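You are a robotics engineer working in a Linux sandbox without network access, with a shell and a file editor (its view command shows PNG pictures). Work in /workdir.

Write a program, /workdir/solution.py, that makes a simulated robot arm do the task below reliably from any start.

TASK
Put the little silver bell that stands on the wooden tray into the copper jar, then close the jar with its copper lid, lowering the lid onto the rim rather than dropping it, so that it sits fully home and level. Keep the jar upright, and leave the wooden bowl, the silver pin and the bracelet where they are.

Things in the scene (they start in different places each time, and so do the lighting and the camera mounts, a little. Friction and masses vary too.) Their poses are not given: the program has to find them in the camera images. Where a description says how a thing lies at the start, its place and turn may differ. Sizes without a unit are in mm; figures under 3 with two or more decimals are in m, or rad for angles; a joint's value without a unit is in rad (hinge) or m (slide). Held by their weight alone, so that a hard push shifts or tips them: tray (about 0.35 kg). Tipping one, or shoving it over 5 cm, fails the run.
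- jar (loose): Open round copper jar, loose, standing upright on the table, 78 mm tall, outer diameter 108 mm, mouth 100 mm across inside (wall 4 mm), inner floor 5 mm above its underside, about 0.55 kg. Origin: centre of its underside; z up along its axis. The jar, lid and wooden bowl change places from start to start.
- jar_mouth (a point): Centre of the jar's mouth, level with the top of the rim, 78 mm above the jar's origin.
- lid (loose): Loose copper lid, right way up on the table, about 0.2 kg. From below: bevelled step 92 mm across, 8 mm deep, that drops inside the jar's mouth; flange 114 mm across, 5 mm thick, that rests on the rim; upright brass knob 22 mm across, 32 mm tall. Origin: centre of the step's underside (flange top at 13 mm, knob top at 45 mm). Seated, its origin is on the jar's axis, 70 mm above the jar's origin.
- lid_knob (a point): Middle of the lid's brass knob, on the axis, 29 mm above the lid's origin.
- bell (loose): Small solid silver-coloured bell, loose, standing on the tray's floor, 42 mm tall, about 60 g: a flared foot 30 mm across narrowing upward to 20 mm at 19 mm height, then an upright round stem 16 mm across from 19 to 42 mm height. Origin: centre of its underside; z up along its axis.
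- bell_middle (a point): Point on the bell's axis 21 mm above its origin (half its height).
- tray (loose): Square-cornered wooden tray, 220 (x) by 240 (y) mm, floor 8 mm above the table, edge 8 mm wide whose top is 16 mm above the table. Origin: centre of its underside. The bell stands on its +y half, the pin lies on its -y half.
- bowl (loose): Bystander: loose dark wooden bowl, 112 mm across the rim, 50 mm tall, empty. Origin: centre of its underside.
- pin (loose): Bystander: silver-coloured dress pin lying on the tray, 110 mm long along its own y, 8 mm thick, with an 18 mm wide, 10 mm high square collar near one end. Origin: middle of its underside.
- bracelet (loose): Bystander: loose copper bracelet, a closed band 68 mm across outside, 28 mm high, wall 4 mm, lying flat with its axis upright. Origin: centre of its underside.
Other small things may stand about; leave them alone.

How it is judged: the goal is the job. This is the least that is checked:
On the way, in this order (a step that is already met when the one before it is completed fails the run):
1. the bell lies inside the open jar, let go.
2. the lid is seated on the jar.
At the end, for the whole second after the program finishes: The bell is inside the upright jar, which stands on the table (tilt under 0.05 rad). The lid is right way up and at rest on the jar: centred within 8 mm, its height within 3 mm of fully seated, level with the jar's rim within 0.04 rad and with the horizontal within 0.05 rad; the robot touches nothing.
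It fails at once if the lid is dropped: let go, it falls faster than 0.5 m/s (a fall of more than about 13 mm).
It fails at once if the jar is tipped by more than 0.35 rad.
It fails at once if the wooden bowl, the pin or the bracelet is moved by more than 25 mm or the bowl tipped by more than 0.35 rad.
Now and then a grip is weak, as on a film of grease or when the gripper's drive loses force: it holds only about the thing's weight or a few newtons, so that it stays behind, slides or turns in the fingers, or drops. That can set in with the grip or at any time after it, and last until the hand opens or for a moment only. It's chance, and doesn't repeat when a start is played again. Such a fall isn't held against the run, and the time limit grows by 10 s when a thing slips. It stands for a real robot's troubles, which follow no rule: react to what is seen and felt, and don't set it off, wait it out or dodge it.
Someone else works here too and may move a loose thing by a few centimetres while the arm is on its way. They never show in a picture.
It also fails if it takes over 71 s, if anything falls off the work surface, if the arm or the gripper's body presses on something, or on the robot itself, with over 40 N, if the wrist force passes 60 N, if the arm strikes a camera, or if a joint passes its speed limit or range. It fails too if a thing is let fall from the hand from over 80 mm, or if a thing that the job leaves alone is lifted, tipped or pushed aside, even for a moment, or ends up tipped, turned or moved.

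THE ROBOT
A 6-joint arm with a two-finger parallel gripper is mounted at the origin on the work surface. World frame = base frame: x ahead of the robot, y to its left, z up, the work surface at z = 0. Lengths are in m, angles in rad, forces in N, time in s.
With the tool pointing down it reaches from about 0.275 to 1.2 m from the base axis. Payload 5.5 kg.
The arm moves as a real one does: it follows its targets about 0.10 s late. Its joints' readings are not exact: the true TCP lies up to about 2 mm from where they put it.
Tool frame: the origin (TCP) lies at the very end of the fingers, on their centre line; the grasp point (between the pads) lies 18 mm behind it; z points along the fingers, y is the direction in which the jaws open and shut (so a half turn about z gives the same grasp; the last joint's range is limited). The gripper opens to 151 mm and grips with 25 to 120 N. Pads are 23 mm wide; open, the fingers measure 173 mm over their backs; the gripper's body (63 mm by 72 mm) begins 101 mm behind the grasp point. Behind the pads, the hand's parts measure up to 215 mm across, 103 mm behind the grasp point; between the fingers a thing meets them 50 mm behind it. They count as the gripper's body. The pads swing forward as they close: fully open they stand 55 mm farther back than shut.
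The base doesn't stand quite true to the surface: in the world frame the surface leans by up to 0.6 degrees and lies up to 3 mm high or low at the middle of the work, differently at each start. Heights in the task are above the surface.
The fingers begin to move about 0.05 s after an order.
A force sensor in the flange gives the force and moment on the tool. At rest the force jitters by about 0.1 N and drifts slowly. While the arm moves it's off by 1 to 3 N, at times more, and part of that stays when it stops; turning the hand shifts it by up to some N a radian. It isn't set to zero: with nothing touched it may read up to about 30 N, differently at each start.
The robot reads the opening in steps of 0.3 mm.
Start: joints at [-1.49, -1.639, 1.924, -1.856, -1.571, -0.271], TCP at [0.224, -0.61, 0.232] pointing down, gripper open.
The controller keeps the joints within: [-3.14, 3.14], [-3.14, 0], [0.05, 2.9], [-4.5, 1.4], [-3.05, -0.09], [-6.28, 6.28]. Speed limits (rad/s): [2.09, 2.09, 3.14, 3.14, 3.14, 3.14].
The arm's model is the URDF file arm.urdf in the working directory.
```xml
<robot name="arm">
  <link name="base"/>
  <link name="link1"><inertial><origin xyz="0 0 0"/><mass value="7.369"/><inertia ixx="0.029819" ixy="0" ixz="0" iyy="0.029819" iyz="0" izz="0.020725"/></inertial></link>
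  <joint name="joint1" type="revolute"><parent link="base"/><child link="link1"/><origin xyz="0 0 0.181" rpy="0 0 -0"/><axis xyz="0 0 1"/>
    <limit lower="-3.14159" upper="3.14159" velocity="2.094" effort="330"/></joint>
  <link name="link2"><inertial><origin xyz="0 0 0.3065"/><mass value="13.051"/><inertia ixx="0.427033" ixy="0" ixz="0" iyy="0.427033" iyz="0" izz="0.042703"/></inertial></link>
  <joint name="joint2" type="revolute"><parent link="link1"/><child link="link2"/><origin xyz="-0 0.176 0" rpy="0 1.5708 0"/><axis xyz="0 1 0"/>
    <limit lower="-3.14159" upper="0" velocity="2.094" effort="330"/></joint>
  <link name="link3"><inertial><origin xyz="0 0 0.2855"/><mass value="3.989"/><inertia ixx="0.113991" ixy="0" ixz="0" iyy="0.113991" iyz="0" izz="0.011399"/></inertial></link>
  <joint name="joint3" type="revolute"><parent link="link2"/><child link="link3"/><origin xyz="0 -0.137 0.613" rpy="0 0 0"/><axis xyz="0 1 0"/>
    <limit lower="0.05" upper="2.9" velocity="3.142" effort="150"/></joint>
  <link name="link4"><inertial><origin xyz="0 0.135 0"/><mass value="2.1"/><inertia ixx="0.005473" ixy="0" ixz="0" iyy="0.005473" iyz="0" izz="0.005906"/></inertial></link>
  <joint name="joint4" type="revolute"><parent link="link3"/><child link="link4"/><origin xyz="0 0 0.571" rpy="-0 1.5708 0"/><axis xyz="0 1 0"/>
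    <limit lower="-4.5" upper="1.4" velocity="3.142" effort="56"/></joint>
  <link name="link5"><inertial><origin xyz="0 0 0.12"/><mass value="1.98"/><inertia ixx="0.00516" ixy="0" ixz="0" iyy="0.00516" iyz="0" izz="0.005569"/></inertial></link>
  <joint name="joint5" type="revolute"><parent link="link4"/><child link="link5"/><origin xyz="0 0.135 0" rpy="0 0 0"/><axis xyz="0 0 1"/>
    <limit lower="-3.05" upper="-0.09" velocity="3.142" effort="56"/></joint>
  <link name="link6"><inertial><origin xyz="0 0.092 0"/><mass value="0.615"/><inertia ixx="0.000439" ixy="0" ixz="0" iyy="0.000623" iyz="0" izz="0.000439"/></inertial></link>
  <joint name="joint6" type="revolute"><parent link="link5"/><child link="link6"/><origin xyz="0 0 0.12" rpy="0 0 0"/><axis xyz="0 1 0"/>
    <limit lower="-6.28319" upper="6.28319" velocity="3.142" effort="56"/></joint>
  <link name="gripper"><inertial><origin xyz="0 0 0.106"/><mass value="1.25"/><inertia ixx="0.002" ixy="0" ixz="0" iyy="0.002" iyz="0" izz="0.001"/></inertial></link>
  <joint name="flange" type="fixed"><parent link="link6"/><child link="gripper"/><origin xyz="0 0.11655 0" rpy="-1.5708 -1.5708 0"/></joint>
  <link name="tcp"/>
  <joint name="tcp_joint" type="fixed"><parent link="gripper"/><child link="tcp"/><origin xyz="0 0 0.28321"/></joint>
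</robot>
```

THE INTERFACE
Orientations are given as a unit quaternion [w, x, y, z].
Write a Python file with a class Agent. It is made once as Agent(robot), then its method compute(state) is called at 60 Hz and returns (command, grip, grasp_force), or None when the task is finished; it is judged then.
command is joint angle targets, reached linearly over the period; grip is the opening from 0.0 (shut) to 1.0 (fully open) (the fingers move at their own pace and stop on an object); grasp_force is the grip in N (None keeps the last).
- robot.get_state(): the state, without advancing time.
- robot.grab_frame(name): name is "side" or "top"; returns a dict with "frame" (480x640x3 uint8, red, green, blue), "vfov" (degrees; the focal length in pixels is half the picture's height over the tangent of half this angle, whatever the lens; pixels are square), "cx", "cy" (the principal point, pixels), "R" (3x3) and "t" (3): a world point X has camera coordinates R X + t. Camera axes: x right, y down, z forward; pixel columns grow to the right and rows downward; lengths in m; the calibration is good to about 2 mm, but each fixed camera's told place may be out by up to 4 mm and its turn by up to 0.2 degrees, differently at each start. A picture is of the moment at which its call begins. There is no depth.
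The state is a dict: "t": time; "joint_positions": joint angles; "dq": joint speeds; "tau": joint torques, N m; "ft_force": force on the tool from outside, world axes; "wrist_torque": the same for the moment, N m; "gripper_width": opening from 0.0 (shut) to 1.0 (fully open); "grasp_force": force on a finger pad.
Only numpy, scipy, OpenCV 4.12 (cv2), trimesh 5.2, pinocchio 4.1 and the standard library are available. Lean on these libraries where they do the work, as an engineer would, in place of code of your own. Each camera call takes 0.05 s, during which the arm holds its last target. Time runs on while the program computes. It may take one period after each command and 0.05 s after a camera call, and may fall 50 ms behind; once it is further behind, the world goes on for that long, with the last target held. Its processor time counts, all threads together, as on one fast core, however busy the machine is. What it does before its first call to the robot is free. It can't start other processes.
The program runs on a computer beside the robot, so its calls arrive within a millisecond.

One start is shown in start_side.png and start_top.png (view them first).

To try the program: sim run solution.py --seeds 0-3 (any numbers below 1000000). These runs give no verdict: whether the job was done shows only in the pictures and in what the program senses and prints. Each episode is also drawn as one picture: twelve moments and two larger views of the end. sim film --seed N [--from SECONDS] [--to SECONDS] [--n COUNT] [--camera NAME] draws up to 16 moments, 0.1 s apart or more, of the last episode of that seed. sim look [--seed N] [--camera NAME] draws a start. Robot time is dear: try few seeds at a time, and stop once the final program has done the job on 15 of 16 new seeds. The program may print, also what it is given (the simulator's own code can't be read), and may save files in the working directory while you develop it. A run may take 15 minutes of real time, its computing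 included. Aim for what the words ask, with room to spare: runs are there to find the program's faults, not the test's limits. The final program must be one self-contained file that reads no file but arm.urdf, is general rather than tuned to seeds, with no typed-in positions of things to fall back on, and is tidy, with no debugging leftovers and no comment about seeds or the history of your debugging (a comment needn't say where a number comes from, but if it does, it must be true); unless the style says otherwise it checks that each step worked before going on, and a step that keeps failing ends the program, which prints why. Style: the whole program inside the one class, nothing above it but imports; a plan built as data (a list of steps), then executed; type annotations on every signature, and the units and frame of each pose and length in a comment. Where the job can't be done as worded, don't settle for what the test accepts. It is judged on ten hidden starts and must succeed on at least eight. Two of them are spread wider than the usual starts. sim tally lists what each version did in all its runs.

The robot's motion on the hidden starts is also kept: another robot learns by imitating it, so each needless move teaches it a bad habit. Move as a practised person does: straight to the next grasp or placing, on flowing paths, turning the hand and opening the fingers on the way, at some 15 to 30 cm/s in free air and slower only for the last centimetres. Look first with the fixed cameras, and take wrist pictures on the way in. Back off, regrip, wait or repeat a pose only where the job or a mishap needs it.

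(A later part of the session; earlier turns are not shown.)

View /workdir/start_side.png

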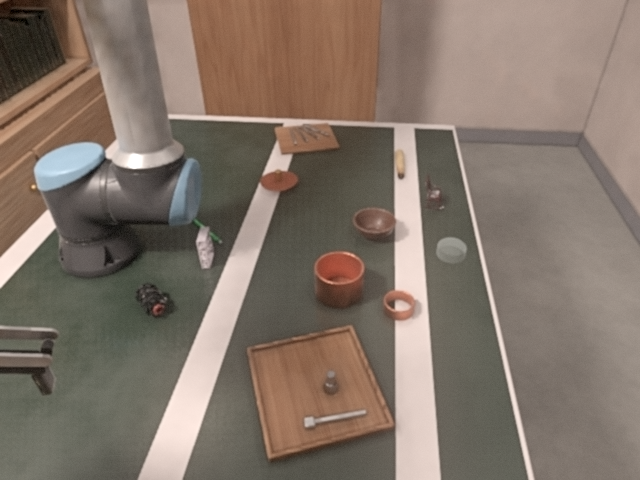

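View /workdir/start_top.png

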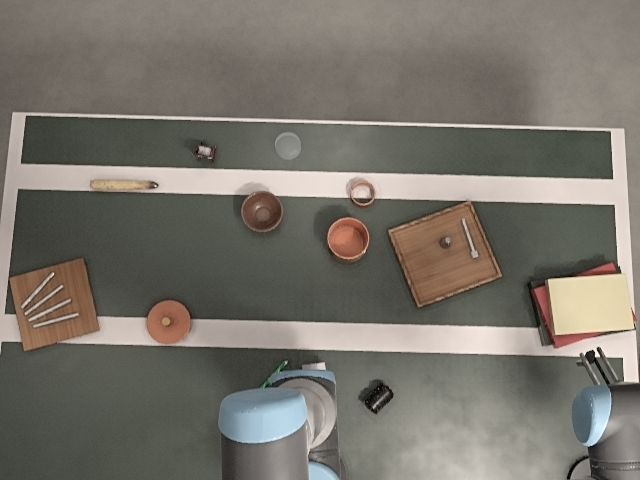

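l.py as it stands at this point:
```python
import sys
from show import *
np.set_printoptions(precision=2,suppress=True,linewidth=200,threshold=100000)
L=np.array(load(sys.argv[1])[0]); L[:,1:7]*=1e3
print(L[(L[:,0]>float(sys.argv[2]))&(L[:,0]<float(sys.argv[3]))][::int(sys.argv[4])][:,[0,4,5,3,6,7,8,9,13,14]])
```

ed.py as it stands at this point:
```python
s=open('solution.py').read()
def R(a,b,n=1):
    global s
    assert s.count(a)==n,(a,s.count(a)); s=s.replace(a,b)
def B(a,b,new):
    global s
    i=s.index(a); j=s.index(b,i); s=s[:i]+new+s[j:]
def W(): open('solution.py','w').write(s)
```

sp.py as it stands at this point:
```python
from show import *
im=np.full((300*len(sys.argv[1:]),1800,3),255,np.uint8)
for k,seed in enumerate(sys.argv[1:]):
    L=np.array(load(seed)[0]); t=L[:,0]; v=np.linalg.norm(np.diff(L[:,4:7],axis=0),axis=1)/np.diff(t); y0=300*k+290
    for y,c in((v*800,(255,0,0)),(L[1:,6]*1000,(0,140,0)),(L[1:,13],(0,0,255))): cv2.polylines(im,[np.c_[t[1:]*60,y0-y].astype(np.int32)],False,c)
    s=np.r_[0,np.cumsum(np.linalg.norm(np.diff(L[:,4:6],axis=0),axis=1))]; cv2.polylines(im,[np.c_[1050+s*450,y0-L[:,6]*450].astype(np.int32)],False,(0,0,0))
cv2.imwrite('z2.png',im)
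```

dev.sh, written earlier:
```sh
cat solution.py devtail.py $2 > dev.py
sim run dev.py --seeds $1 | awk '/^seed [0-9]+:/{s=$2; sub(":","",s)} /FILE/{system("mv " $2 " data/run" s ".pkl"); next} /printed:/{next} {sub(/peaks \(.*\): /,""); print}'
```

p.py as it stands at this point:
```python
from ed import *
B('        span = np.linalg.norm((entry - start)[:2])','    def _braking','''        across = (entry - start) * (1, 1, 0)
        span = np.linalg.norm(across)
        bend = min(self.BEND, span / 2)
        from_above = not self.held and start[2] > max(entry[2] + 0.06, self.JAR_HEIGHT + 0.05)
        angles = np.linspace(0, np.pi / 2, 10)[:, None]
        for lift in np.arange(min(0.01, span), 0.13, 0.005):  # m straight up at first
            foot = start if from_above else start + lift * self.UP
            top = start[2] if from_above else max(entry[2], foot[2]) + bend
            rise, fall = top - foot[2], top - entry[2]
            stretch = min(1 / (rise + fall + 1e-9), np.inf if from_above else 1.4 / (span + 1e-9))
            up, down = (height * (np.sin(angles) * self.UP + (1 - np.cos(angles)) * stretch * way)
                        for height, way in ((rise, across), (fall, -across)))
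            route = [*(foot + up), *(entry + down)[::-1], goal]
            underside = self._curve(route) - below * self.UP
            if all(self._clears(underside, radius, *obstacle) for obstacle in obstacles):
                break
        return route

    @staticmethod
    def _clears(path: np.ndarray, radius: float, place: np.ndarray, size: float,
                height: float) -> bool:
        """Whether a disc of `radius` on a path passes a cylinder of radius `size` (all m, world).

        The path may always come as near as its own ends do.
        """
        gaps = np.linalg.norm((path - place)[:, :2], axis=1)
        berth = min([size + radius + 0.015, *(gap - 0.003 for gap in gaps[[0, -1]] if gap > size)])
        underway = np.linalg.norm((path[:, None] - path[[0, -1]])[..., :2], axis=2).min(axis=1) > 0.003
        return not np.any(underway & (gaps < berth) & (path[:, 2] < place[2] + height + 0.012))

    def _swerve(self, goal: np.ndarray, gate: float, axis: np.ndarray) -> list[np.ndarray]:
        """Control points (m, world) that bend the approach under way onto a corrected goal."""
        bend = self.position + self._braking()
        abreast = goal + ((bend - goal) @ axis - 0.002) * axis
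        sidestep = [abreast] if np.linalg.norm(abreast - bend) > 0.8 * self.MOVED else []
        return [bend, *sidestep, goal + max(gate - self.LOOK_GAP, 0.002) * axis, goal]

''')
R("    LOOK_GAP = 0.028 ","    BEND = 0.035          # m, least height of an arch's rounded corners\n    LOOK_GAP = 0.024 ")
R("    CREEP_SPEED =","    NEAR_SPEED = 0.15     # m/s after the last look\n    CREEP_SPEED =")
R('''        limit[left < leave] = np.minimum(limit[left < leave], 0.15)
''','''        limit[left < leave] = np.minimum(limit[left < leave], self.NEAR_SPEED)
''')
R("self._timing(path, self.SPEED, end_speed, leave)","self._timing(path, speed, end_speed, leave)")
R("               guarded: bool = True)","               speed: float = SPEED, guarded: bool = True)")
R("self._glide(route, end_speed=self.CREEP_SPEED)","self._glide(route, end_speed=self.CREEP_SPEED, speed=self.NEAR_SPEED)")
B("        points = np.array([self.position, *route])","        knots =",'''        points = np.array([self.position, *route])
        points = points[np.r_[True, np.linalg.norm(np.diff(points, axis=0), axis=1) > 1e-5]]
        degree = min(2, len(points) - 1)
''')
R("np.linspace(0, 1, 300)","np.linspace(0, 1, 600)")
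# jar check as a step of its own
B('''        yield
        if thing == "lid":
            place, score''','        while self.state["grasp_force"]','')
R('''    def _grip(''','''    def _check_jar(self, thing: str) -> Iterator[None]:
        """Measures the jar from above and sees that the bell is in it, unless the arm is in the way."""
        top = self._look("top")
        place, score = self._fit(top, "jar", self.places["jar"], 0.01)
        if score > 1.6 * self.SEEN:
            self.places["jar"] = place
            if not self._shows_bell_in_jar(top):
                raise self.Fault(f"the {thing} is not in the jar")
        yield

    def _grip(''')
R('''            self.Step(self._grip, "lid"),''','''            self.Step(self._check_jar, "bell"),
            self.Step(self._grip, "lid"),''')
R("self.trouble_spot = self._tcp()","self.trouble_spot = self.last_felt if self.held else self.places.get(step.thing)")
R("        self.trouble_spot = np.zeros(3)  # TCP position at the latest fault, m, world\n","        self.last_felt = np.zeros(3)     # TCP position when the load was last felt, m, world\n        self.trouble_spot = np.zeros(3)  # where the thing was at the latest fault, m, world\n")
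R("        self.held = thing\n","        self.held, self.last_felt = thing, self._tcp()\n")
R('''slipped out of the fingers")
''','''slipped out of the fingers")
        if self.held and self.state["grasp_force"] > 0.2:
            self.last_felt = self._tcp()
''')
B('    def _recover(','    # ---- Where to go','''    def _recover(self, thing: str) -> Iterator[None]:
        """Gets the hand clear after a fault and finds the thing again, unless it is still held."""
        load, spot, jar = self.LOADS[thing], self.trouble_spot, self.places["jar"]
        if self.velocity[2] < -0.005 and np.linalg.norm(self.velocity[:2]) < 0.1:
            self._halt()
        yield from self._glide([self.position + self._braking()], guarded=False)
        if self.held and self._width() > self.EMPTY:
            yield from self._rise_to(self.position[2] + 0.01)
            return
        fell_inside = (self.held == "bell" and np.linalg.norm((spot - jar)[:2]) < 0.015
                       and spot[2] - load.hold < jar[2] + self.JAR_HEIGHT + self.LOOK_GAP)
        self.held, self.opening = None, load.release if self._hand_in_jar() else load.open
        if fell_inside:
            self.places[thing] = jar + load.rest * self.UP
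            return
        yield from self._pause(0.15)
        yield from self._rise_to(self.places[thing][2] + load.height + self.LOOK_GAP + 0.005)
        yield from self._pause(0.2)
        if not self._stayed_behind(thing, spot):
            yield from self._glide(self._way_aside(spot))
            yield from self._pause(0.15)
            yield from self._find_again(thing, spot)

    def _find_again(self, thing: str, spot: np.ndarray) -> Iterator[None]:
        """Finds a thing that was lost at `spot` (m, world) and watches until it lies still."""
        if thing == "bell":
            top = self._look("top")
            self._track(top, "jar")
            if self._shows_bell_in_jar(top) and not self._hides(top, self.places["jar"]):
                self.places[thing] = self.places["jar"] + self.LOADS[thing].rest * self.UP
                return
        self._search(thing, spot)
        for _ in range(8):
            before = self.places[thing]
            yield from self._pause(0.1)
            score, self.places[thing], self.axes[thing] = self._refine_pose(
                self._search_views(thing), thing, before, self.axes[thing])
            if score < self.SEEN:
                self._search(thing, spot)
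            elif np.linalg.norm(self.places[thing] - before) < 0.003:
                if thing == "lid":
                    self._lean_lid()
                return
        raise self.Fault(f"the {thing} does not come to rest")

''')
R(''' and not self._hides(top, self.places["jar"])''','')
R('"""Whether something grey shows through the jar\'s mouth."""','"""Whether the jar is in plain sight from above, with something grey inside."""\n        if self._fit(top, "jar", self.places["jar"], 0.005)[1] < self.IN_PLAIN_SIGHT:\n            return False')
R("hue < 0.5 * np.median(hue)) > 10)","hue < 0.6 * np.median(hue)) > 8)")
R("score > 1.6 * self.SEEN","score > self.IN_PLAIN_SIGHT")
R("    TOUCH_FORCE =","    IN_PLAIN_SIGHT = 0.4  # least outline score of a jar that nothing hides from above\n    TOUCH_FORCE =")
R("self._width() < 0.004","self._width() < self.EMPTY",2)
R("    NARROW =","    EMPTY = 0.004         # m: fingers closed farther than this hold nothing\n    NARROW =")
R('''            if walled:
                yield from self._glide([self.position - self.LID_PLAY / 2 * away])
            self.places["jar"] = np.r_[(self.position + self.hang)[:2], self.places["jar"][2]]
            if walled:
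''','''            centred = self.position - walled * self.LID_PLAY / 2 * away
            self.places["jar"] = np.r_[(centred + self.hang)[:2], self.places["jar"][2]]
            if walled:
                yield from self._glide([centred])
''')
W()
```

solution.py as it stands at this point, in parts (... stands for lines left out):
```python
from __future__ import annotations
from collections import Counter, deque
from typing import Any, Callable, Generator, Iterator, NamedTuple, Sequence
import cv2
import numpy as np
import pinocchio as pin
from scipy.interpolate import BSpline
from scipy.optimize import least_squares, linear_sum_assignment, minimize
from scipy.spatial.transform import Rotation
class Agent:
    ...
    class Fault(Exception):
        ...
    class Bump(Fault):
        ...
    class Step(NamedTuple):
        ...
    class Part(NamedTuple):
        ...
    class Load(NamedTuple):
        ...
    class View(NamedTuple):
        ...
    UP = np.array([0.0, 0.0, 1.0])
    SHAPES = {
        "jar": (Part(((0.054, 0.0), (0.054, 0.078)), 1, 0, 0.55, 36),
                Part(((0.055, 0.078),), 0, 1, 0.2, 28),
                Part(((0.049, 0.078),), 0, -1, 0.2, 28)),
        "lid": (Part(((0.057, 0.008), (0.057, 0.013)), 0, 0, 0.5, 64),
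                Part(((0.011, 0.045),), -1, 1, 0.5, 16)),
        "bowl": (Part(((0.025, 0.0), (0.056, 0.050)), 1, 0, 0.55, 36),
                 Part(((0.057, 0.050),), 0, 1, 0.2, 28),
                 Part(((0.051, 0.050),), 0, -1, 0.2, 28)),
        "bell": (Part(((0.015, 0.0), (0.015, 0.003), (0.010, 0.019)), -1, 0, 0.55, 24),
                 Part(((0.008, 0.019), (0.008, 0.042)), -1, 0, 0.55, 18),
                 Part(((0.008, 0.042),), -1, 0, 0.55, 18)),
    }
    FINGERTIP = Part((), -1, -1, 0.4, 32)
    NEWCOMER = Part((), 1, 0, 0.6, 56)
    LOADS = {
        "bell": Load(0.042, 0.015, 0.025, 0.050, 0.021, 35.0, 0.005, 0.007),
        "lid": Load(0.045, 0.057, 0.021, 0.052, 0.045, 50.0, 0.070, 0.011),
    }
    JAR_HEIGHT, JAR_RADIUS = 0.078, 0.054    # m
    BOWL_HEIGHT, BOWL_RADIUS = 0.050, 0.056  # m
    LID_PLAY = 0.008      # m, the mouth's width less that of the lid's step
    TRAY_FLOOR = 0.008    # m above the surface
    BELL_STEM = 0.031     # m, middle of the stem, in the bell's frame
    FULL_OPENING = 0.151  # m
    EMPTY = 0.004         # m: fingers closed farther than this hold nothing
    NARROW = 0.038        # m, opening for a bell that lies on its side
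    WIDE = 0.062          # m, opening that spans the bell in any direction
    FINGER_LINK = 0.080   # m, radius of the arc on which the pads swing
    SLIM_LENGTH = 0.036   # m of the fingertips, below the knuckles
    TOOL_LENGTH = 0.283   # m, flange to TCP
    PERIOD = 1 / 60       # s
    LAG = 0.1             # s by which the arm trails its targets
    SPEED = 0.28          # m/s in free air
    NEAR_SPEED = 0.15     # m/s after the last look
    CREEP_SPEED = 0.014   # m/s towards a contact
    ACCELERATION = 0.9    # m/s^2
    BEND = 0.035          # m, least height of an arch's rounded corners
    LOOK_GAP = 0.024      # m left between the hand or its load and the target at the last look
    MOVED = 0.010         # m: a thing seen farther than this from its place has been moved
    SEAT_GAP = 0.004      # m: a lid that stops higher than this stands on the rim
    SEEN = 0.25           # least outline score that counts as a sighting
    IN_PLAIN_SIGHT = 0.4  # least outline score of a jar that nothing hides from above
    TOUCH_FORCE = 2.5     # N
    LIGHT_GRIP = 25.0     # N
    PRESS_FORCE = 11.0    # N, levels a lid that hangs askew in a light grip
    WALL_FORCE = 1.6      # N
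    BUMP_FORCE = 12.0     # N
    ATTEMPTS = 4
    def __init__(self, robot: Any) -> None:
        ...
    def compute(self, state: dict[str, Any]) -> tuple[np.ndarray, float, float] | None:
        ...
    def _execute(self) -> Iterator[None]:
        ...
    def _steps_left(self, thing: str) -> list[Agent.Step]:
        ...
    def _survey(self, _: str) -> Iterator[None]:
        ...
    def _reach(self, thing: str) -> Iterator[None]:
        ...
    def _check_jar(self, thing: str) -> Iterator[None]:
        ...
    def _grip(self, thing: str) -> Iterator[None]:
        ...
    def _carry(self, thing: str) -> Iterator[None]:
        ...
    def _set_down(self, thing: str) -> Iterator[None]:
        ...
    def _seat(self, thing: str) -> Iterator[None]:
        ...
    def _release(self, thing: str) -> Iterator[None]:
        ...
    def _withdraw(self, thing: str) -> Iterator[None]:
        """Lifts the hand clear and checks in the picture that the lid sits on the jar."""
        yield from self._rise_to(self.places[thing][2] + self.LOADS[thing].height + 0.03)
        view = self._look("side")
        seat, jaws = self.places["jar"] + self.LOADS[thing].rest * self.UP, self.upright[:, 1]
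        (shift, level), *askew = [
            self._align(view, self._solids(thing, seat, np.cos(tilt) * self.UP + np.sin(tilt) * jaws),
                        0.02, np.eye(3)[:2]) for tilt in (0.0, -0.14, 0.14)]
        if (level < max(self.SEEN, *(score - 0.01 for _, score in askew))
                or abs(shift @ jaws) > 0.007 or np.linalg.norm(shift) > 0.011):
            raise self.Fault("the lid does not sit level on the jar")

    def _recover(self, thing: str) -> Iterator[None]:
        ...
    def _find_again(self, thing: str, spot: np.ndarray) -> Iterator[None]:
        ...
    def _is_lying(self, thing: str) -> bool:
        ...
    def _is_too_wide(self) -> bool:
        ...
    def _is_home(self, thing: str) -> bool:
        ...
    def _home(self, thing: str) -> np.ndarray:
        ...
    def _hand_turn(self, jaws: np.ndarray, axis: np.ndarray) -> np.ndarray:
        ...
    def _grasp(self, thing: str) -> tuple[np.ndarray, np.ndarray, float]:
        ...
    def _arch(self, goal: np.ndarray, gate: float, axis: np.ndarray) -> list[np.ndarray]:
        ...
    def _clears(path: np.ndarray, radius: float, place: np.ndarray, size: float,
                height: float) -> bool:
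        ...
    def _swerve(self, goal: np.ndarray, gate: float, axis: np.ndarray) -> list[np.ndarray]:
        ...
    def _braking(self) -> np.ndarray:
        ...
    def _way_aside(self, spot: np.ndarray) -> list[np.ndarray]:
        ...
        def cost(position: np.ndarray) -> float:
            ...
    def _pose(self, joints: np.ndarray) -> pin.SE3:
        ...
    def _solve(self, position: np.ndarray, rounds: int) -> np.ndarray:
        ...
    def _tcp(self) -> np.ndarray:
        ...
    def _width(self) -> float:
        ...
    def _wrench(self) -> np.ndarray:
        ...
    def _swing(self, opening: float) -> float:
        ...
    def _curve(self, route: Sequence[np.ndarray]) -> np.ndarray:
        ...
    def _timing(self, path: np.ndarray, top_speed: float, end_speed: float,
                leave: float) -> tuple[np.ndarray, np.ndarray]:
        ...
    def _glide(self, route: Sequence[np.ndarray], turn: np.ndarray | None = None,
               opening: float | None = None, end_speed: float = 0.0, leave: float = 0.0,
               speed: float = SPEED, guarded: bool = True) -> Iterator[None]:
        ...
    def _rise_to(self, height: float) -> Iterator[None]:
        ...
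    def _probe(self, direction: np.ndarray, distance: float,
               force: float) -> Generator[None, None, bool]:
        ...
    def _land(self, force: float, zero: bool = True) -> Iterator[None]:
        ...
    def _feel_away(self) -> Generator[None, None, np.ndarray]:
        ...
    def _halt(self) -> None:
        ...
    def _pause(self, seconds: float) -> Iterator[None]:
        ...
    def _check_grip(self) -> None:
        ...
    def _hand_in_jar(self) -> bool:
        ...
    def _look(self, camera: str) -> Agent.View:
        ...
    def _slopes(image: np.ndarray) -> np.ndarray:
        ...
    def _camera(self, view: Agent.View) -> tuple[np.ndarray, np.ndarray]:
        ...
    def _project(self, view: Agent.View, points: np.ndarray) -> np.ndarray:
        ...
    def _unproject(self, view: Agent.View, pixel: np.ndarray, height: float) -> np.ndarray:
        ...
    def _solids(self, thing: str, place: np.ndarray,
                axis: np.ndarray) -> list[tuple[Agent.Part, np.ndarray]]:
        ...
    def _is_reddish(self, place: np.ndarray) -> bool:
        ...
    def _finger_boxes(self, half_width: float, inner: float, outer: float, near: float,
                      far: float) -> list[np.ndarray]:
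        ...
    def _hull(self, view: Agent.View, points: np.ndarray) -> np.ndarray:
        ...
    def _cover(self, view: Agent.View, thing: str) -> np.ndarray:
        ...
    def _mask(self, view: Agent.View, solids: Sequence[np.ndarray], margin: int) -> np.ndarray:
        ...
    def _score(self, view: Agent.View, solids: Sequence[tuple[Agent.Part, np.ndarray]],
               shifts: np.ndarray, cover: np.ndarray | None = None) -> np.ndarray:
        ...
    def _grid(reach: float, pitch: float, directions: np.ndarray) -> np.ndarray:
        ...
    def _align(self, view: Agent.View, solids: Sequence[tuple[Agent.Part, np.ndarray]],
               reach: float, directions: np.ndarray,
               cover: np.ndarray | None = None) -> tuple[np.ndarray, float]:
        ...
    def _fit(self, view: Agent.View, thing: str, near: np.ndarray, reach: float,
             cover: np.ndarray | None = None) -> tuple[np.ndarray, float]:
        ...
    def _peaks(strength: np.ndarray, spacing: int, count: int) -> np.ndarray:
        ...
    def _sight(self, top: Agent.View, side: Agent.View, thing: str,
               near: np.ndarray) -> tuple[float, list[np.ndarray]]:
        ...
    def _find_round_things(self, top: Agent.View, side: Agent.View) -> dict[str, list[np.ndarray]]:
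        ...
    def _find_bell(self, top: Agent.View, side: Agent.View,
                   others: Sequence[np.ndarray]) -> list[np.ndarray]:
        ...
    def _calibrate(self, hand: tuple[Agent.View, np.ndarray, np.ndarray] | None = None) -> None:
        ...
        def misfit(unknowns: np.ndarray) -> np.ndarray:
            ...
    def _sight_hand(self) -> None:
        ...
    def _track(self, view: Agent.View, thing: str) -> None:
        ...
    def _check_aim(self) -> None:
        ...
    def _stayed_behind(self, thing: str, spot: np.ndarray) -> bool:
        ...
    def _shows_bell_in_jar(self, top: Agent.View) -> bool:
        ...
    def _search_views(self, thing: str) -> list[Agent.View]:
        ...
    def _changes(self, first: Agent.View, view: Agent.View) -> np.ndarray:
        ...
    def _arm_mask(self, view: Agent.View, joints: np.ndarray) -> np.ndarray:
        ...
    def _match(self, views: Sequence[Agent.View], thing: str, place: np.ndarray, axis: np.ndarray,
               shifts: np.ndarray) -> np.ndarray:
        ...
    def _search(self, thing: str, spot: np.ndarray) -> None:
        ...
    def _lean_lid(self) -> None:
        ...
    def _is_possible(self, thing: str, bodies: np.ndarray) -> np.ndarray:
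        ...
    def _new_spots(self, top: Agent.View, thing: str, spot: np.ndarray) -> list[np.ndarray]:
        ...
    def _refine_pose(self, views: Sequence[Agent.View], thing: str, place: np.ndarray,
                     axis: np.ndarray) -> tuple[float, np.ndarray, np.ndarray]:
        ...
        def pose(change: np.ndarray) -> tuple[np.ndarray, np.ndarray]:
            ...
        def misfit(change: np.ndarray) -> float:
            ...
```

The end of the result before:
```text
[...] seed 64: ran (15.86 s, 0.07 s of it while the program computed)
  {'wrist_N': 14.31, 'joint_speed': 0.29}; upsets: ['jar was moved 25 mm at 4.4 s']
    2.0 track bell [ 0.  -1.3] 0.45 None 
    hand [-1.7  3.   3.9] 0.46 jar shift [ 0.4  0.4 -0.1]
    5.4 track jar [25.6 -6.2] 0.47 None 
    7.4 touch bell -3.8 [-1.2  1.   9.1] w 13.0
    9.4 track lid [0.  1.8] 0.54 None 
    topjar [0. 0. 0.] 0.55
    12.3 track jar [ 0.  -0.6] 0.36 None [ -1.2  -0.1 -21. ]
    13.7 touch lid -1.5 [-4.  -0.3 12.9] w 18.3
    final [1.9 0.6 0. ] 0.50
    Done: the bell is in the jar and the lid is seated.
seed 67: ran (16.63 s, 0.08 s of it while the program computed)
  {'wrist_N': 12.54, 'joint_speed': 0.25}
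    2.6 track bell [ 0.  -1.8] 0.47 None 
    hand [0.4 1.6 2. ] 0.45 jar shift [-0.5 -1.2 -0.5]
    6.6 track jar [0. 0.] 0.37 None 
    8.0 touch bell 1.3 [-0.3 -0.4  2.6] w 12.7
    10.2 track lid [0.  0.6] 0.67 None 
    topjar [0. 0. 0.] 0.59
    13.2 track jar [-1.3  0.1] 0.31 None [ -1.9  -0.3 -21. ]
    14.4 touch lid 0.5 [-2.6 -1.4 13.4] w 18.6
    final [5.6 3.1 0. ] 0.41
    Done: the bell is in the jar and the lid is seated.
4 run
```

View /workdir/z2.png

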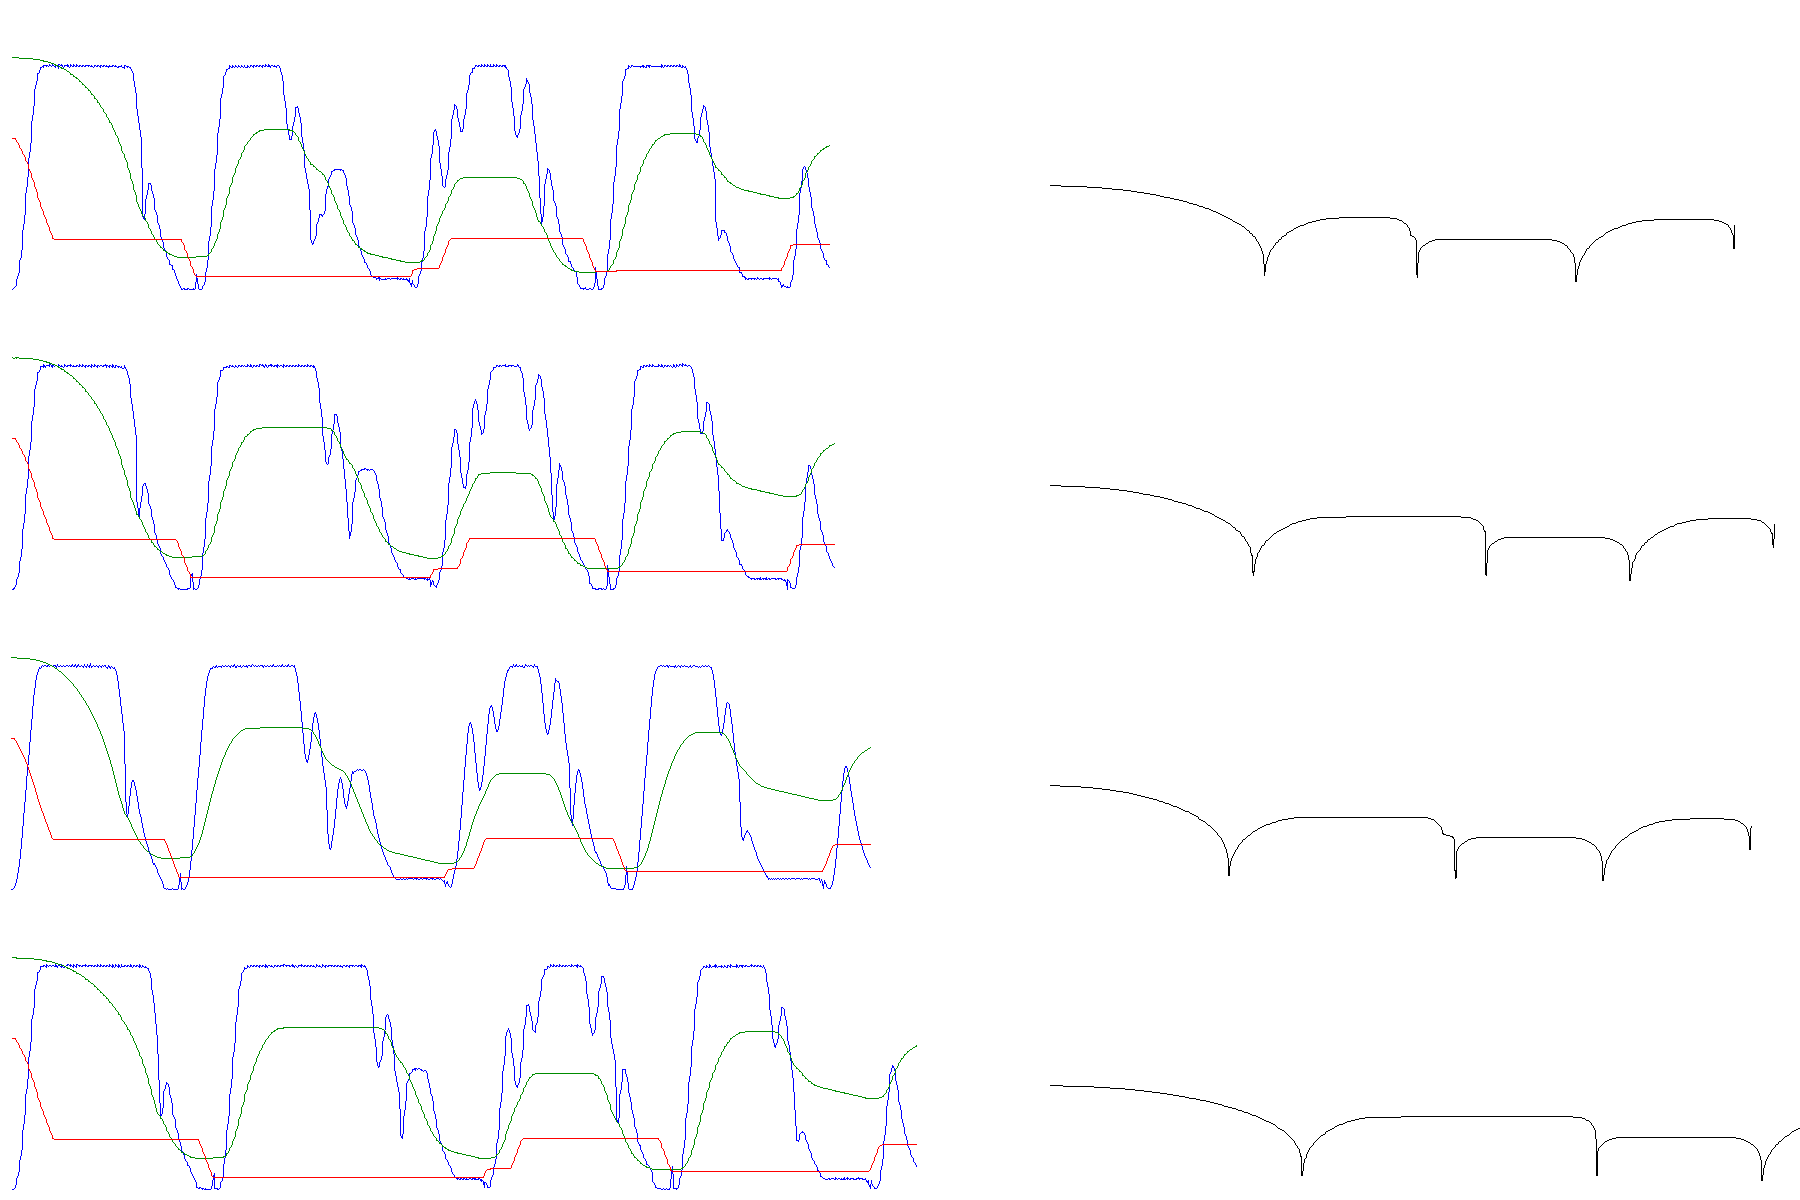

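```bash
cd /workdir; python3 l.py 41 9.6 13.2 12; cat > p.py <<'E'
from ed import *
R("np.linspace(0, np.pi / 2, 10)","np.linspace(0, np.pi / 2, 60)")
R("route = [*(foot + up), *(entry + down)[::-1], goal]","route = self._spread(np.vstack([start, foot + up, (entry + down)[::-1], goal]))")
R('''    @staticmethod
    def _clears''','''    @staticmethod
    def _spread(line: np.ndarray) -> list[np.ndarray]:
        """Evenly spaced points (m, world) along a polyline (m, world)."""
        way = np.r_[0, np.cumsum(np.linalg.norm(np.diff(line, axis=0), axis=1))]
        at = np.linspace(0, way[-1], 2 + round(way[-1] / 0.008))
        return list(np.column_stack([np.interp(at, way, column) for column in line.T]))

    @staticmethod
    def _clears''')
B("        (shift, level), *askew","            raise self.Fault(\"the lid does not sit",'''        _, seated = self._align(view, self._solids(thing, seat, self.UP), 0.005, np.eye(3)[:2])
        axes = [np.cos(tilt) * self.UP + np.sin(tilt) * jaws for tilt in (-0.14, 0.0, 0.14)]
        astray = max(self._align(view, self._solids(thing, seat, axis), 0.02, np.eye(3)[:2])[1]
                     for axis in axes)
        if seated < max(self.SEEN, astray - 0.035):
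''')
W()
E
python3 p.py; sed -i "s/finally: print('final'.*/finally: pass/" devtail.py; cat > inj_truth.py <<'E'
    def _execute(s):
        yield from super()._execute()
        j=s.places['jar']; yield from s._glide(s._way_aside(j)); yield from s._pause(.2)
        sc,p,ax=s._refine_pose(s._search_views('lid'),'lid',j+[0,0,.073],s.UP); print('STEREO %.2f'%sc,(p-j)*1e3,ax*100)
E
bash dev.sh 41,52,67,100-104 inj_truth.py | grep -Ev 'drawn|hand \[|track [bl]'; python3 sp.py 41 52 100
```

View /workdir/z2.png

```text
[[  9.62 486.24 421.7   17.9   18.16  -6.94   3.52  12.49  51.88   0.  ]
 [  9.82 486.36 421.77  17.9   17.89  -7.2    3.33  12.68  35.1    0.  ]
 [ 10.02 486.85 422.01  19.05  18.37  -7.43   3.32  18.44  18.57  51.24]
 [ 10.22 485.84 421.09  45.9   27.    -8.09   4.22   8.73  18.57  50.24]
 [ 10.42 489.03 411.65  94.01  67.49  -8.3    4.63   9.64  19.58  34.85]
 [ 10.62 499.16 379.19 128.94 111.12  -7.76   3.18  11.36  19.58  34.8 ]
 [ 10.82 512.74 333.16 149.06 139.31  -6.99   2.96  11.66  19.58  34.81]
 [ 11.02 527.98 281.4  155.97 153.41  -8.36   2.55  12.23  19.58  34.81]
 [ 11.22 543.65 227.82 156.45 156.21  -7.54   4.84  10.75  19.58  34.81]
 [ 11.42 559.45 174.13 156.38 156.31  -7.24   2.87   9.65  19.58  34.81]
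 [ 11.62 572.49 129.98 150.36 155.69  -7.58   3.78  11.76  19.58  34.81]
 [ 11.82 583.15  94.59 122.   137.51  -6.65   1.73  10.96  19.58  34.81]
 [ 12.07 584.56  87.79 106.58 113.37  -7.24   3.26  10.74  19.58  34.8 ]
 [ 12.27 583.91  87.78 100.45 103.    -7.67   3.12  10.9   19.58  34.8 ]
 [ 12.47 583.9   87.76  97.65  99.03  -7.58   3.34  11.    19.58  34.8 ]
 [ 12.67 583.93  87.75  94.85  96.25  -7.65   3.34  11.43  19.58  34.8 ]
 [ 12.87 583.94  87.76  92.05  93.45  -7.42   3.13  10.72  19.58  34.8 ]
 [ 13.07 583.91  87.74  92.04  91.7   -7.79   3.3   12.5   25.94   0.  ]]
seed 41: ran (16.85 s, 0.07 s of it while the program computed)
  {'wrist_N': 11.48, 'joint_speed': 0.28}; upsets: ['jar was moved 15 mm at 3.9 s']
    5.0 track jar [  1.2 -13.7] 0.42 None 
    6.7 touch bell -1.1 [-1.7  0.9  8.1] w 13.2
    topjar [0. 0. 0.] 0.60
    11.5 track jar [0.6 2.5] 0.32 None [  0.6   0.  -21. ]
    12.6 touch lid 2.6 [-4.   0.2 14.5] w 18.6
    Done: the bell is in the jar and the lid is seated.
    STEREO 0.55 [-0.5  1.5 71.2] [  1.    0.3 100. ]
seed 52: ran (17.87 s, 0.07 s of it while the program computed)
  {'wrist_N': 11.56, 'joint_speed': 0.32}
    5.6 track jar [0.6 0. ] 0.37 None 
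    7.0 touch bell 1.5 [-1.7  0.7  9.1] w 12.7
    topjar [0. 0. 0.] 0.47
    11.5 track jar [-0.6  0. ] 0.37 None [  0.6   0.1 -21. ]
    12.4 touch lid 5.6 [-0.  -0.3  3. ] w 17.5
    12.5 touch lid 5.5 [-4.1 -1.1 13.8] w 17.5
    14.0 touch lid 5.5 [-3.6 -1.  14.4] w 17.5
    Done: the bell is in the jar and the lid is seated.
    STEREO 0.49 [ 0.1 -3.4 77.1] [ 0.5  3.9 99.9]
seed 67: ran (18.34 s, 0.07 s of it while the program computed)
  {'wrist_N': 12.56, 'joint_speed': 0.25}
    6.4 track jar [0. 0.] 0.38 None 
    7.8 touch bell 1.2 [-1.   0.2  4.2] w 12.7
    topjar [0. 0. 0.] 0.59
    12.8 track jar [-1.8 -0.1] 0.30 None [ -1.9  -0.3 -21. ]
    14.0 touch lid 0.5 [-3.1 -2.2 12.3] w 18.6
    Done: the bell is in the jar and the lid is seated.
    STEREO 0.56 [ 1.1 -0.6 70.7] [ -1.8  -0.1 100. ]
seed 100: ran (16.33 s, 0.08 s of it while the program computed)
  {'wrist_N': 13.65, 'joint_speed': 0.28}
    4.9 track jar [0. 0.] 0.56 None 
    6.3 touch bell 0.8 [-1.2  1.1  7.7] w 12.7
    topjar [0. 0. 0.] 0.50
    11.1 track jar [ 0.6 -1.2] 0.40 None [ -2.4  -0.5 -21. ]
    12.3 touch lid 1.0 [-4.2  1.7 13.9] w 18.3
    Done: the bell is in the jar and the lid is seated.
    STEREO 0.53 [ 0.5  0.4 70. ] [ -0.7   1.3 100. ]
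seed 101: ran (15.57 s, 0.07 s of it while the program computed)
  {'wrist_N': 14.1, 'joint_speed': 0.26}
    4.9 track jar [-0.6  0. ] 0.48 None 
    6.5 touch bell -0.4 [-2.6  0.5 12.3] w 12.7
    topjar [0. 0. 0.] 0.41
    10.3 track jar [-1.9  1.3] 0.45 None [ -1.2  -0.2 -21. ]
    11.5 touch lid 1.8 [-1.3  0.2  3.4] w 18.3
    Done: the bell is in the jar and the lid is seated.
    STEREO 0.59 [ 0.3  1.2 70.1] [ -0.9   1.1 100. ]
seed 102: ran (17.33 s, 0.08 s of it while the program computed)
  {'wrist_N': 12.92, 'joint_speed': 0.31}; upsets: ['jar was moved 26 mm at 5.1 s']
    5.8 track jar [-23.2  11.3] 0.33 None 
    7.3 touch bell 2.2 [-2.1  0.6 11.2] w 12.7
    topjar [0. 0. 0.] 0.41
    12.1 track jar [0.6 0.7] 0.31 None [ -1.2  -0.2 -21. ]
    13.3 touch lid 2.4 [-4.8 -1.9 14.7] w 18.3
    Done: the bell is in the jar and the lid is seated.
    STEREO 0.41 [ 0.4 -0.1 73.8] [ -0.6   1.3 100. ]
seed 103: ran (17.32 s, 0.07 s of it while the program computed)
  {'wrist_N': 12.68, 'joint_speed': 0.28}; upsets: ['jar was moved 18 mm at 3.7 s']
    4.5 track jar [  0.  -18.8] 0.45 None 
    6.1 touch bell 0.4 [-3.5  1.9 13.9] w 12.7
    topjar [0. 0. 0.] 0.58
    12.1 track jar [-0.6  0. ] 0.35 None [ -1.2  -0.1 -21. ]
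    12.7 touch lid 10.2 [-0.4 -2.5  2.8] w 18.1
    13.2 touch lid 3.8 [-3.1 -0.1 13.2] w 18.1
    Done: the bell is in the jar and the lid is seated.
    STEREO 0.57 [-0.6  4.5 69.8] [ -1.4   0.  100. ]
seed 104: ran (18.02 s, 0.08 s of it while the program computed)
  {'wrist_N': 14.24, 'joint_speed': 0.3}
    6.3 track jar [0. 0.] 0.37 None 
    7.6 touch bell 2.9 [-0.5  0.6  6.9] w 12.5
    topjar [0. 0. 0.] 0.55
    12.4 track jar [-0.6 -2.5] 0.36 None [ -1.9  -0.2 -21. ]
    13.7 touch lid 0.2 [-0.  -0.3  5.2] w 18.6
    Done: the bell is in the jar and the lid is seated.
    STEREO 0.53 [-0.6 -0.  69.8] [ 1.8 -2.7 99.9]
8 run
```

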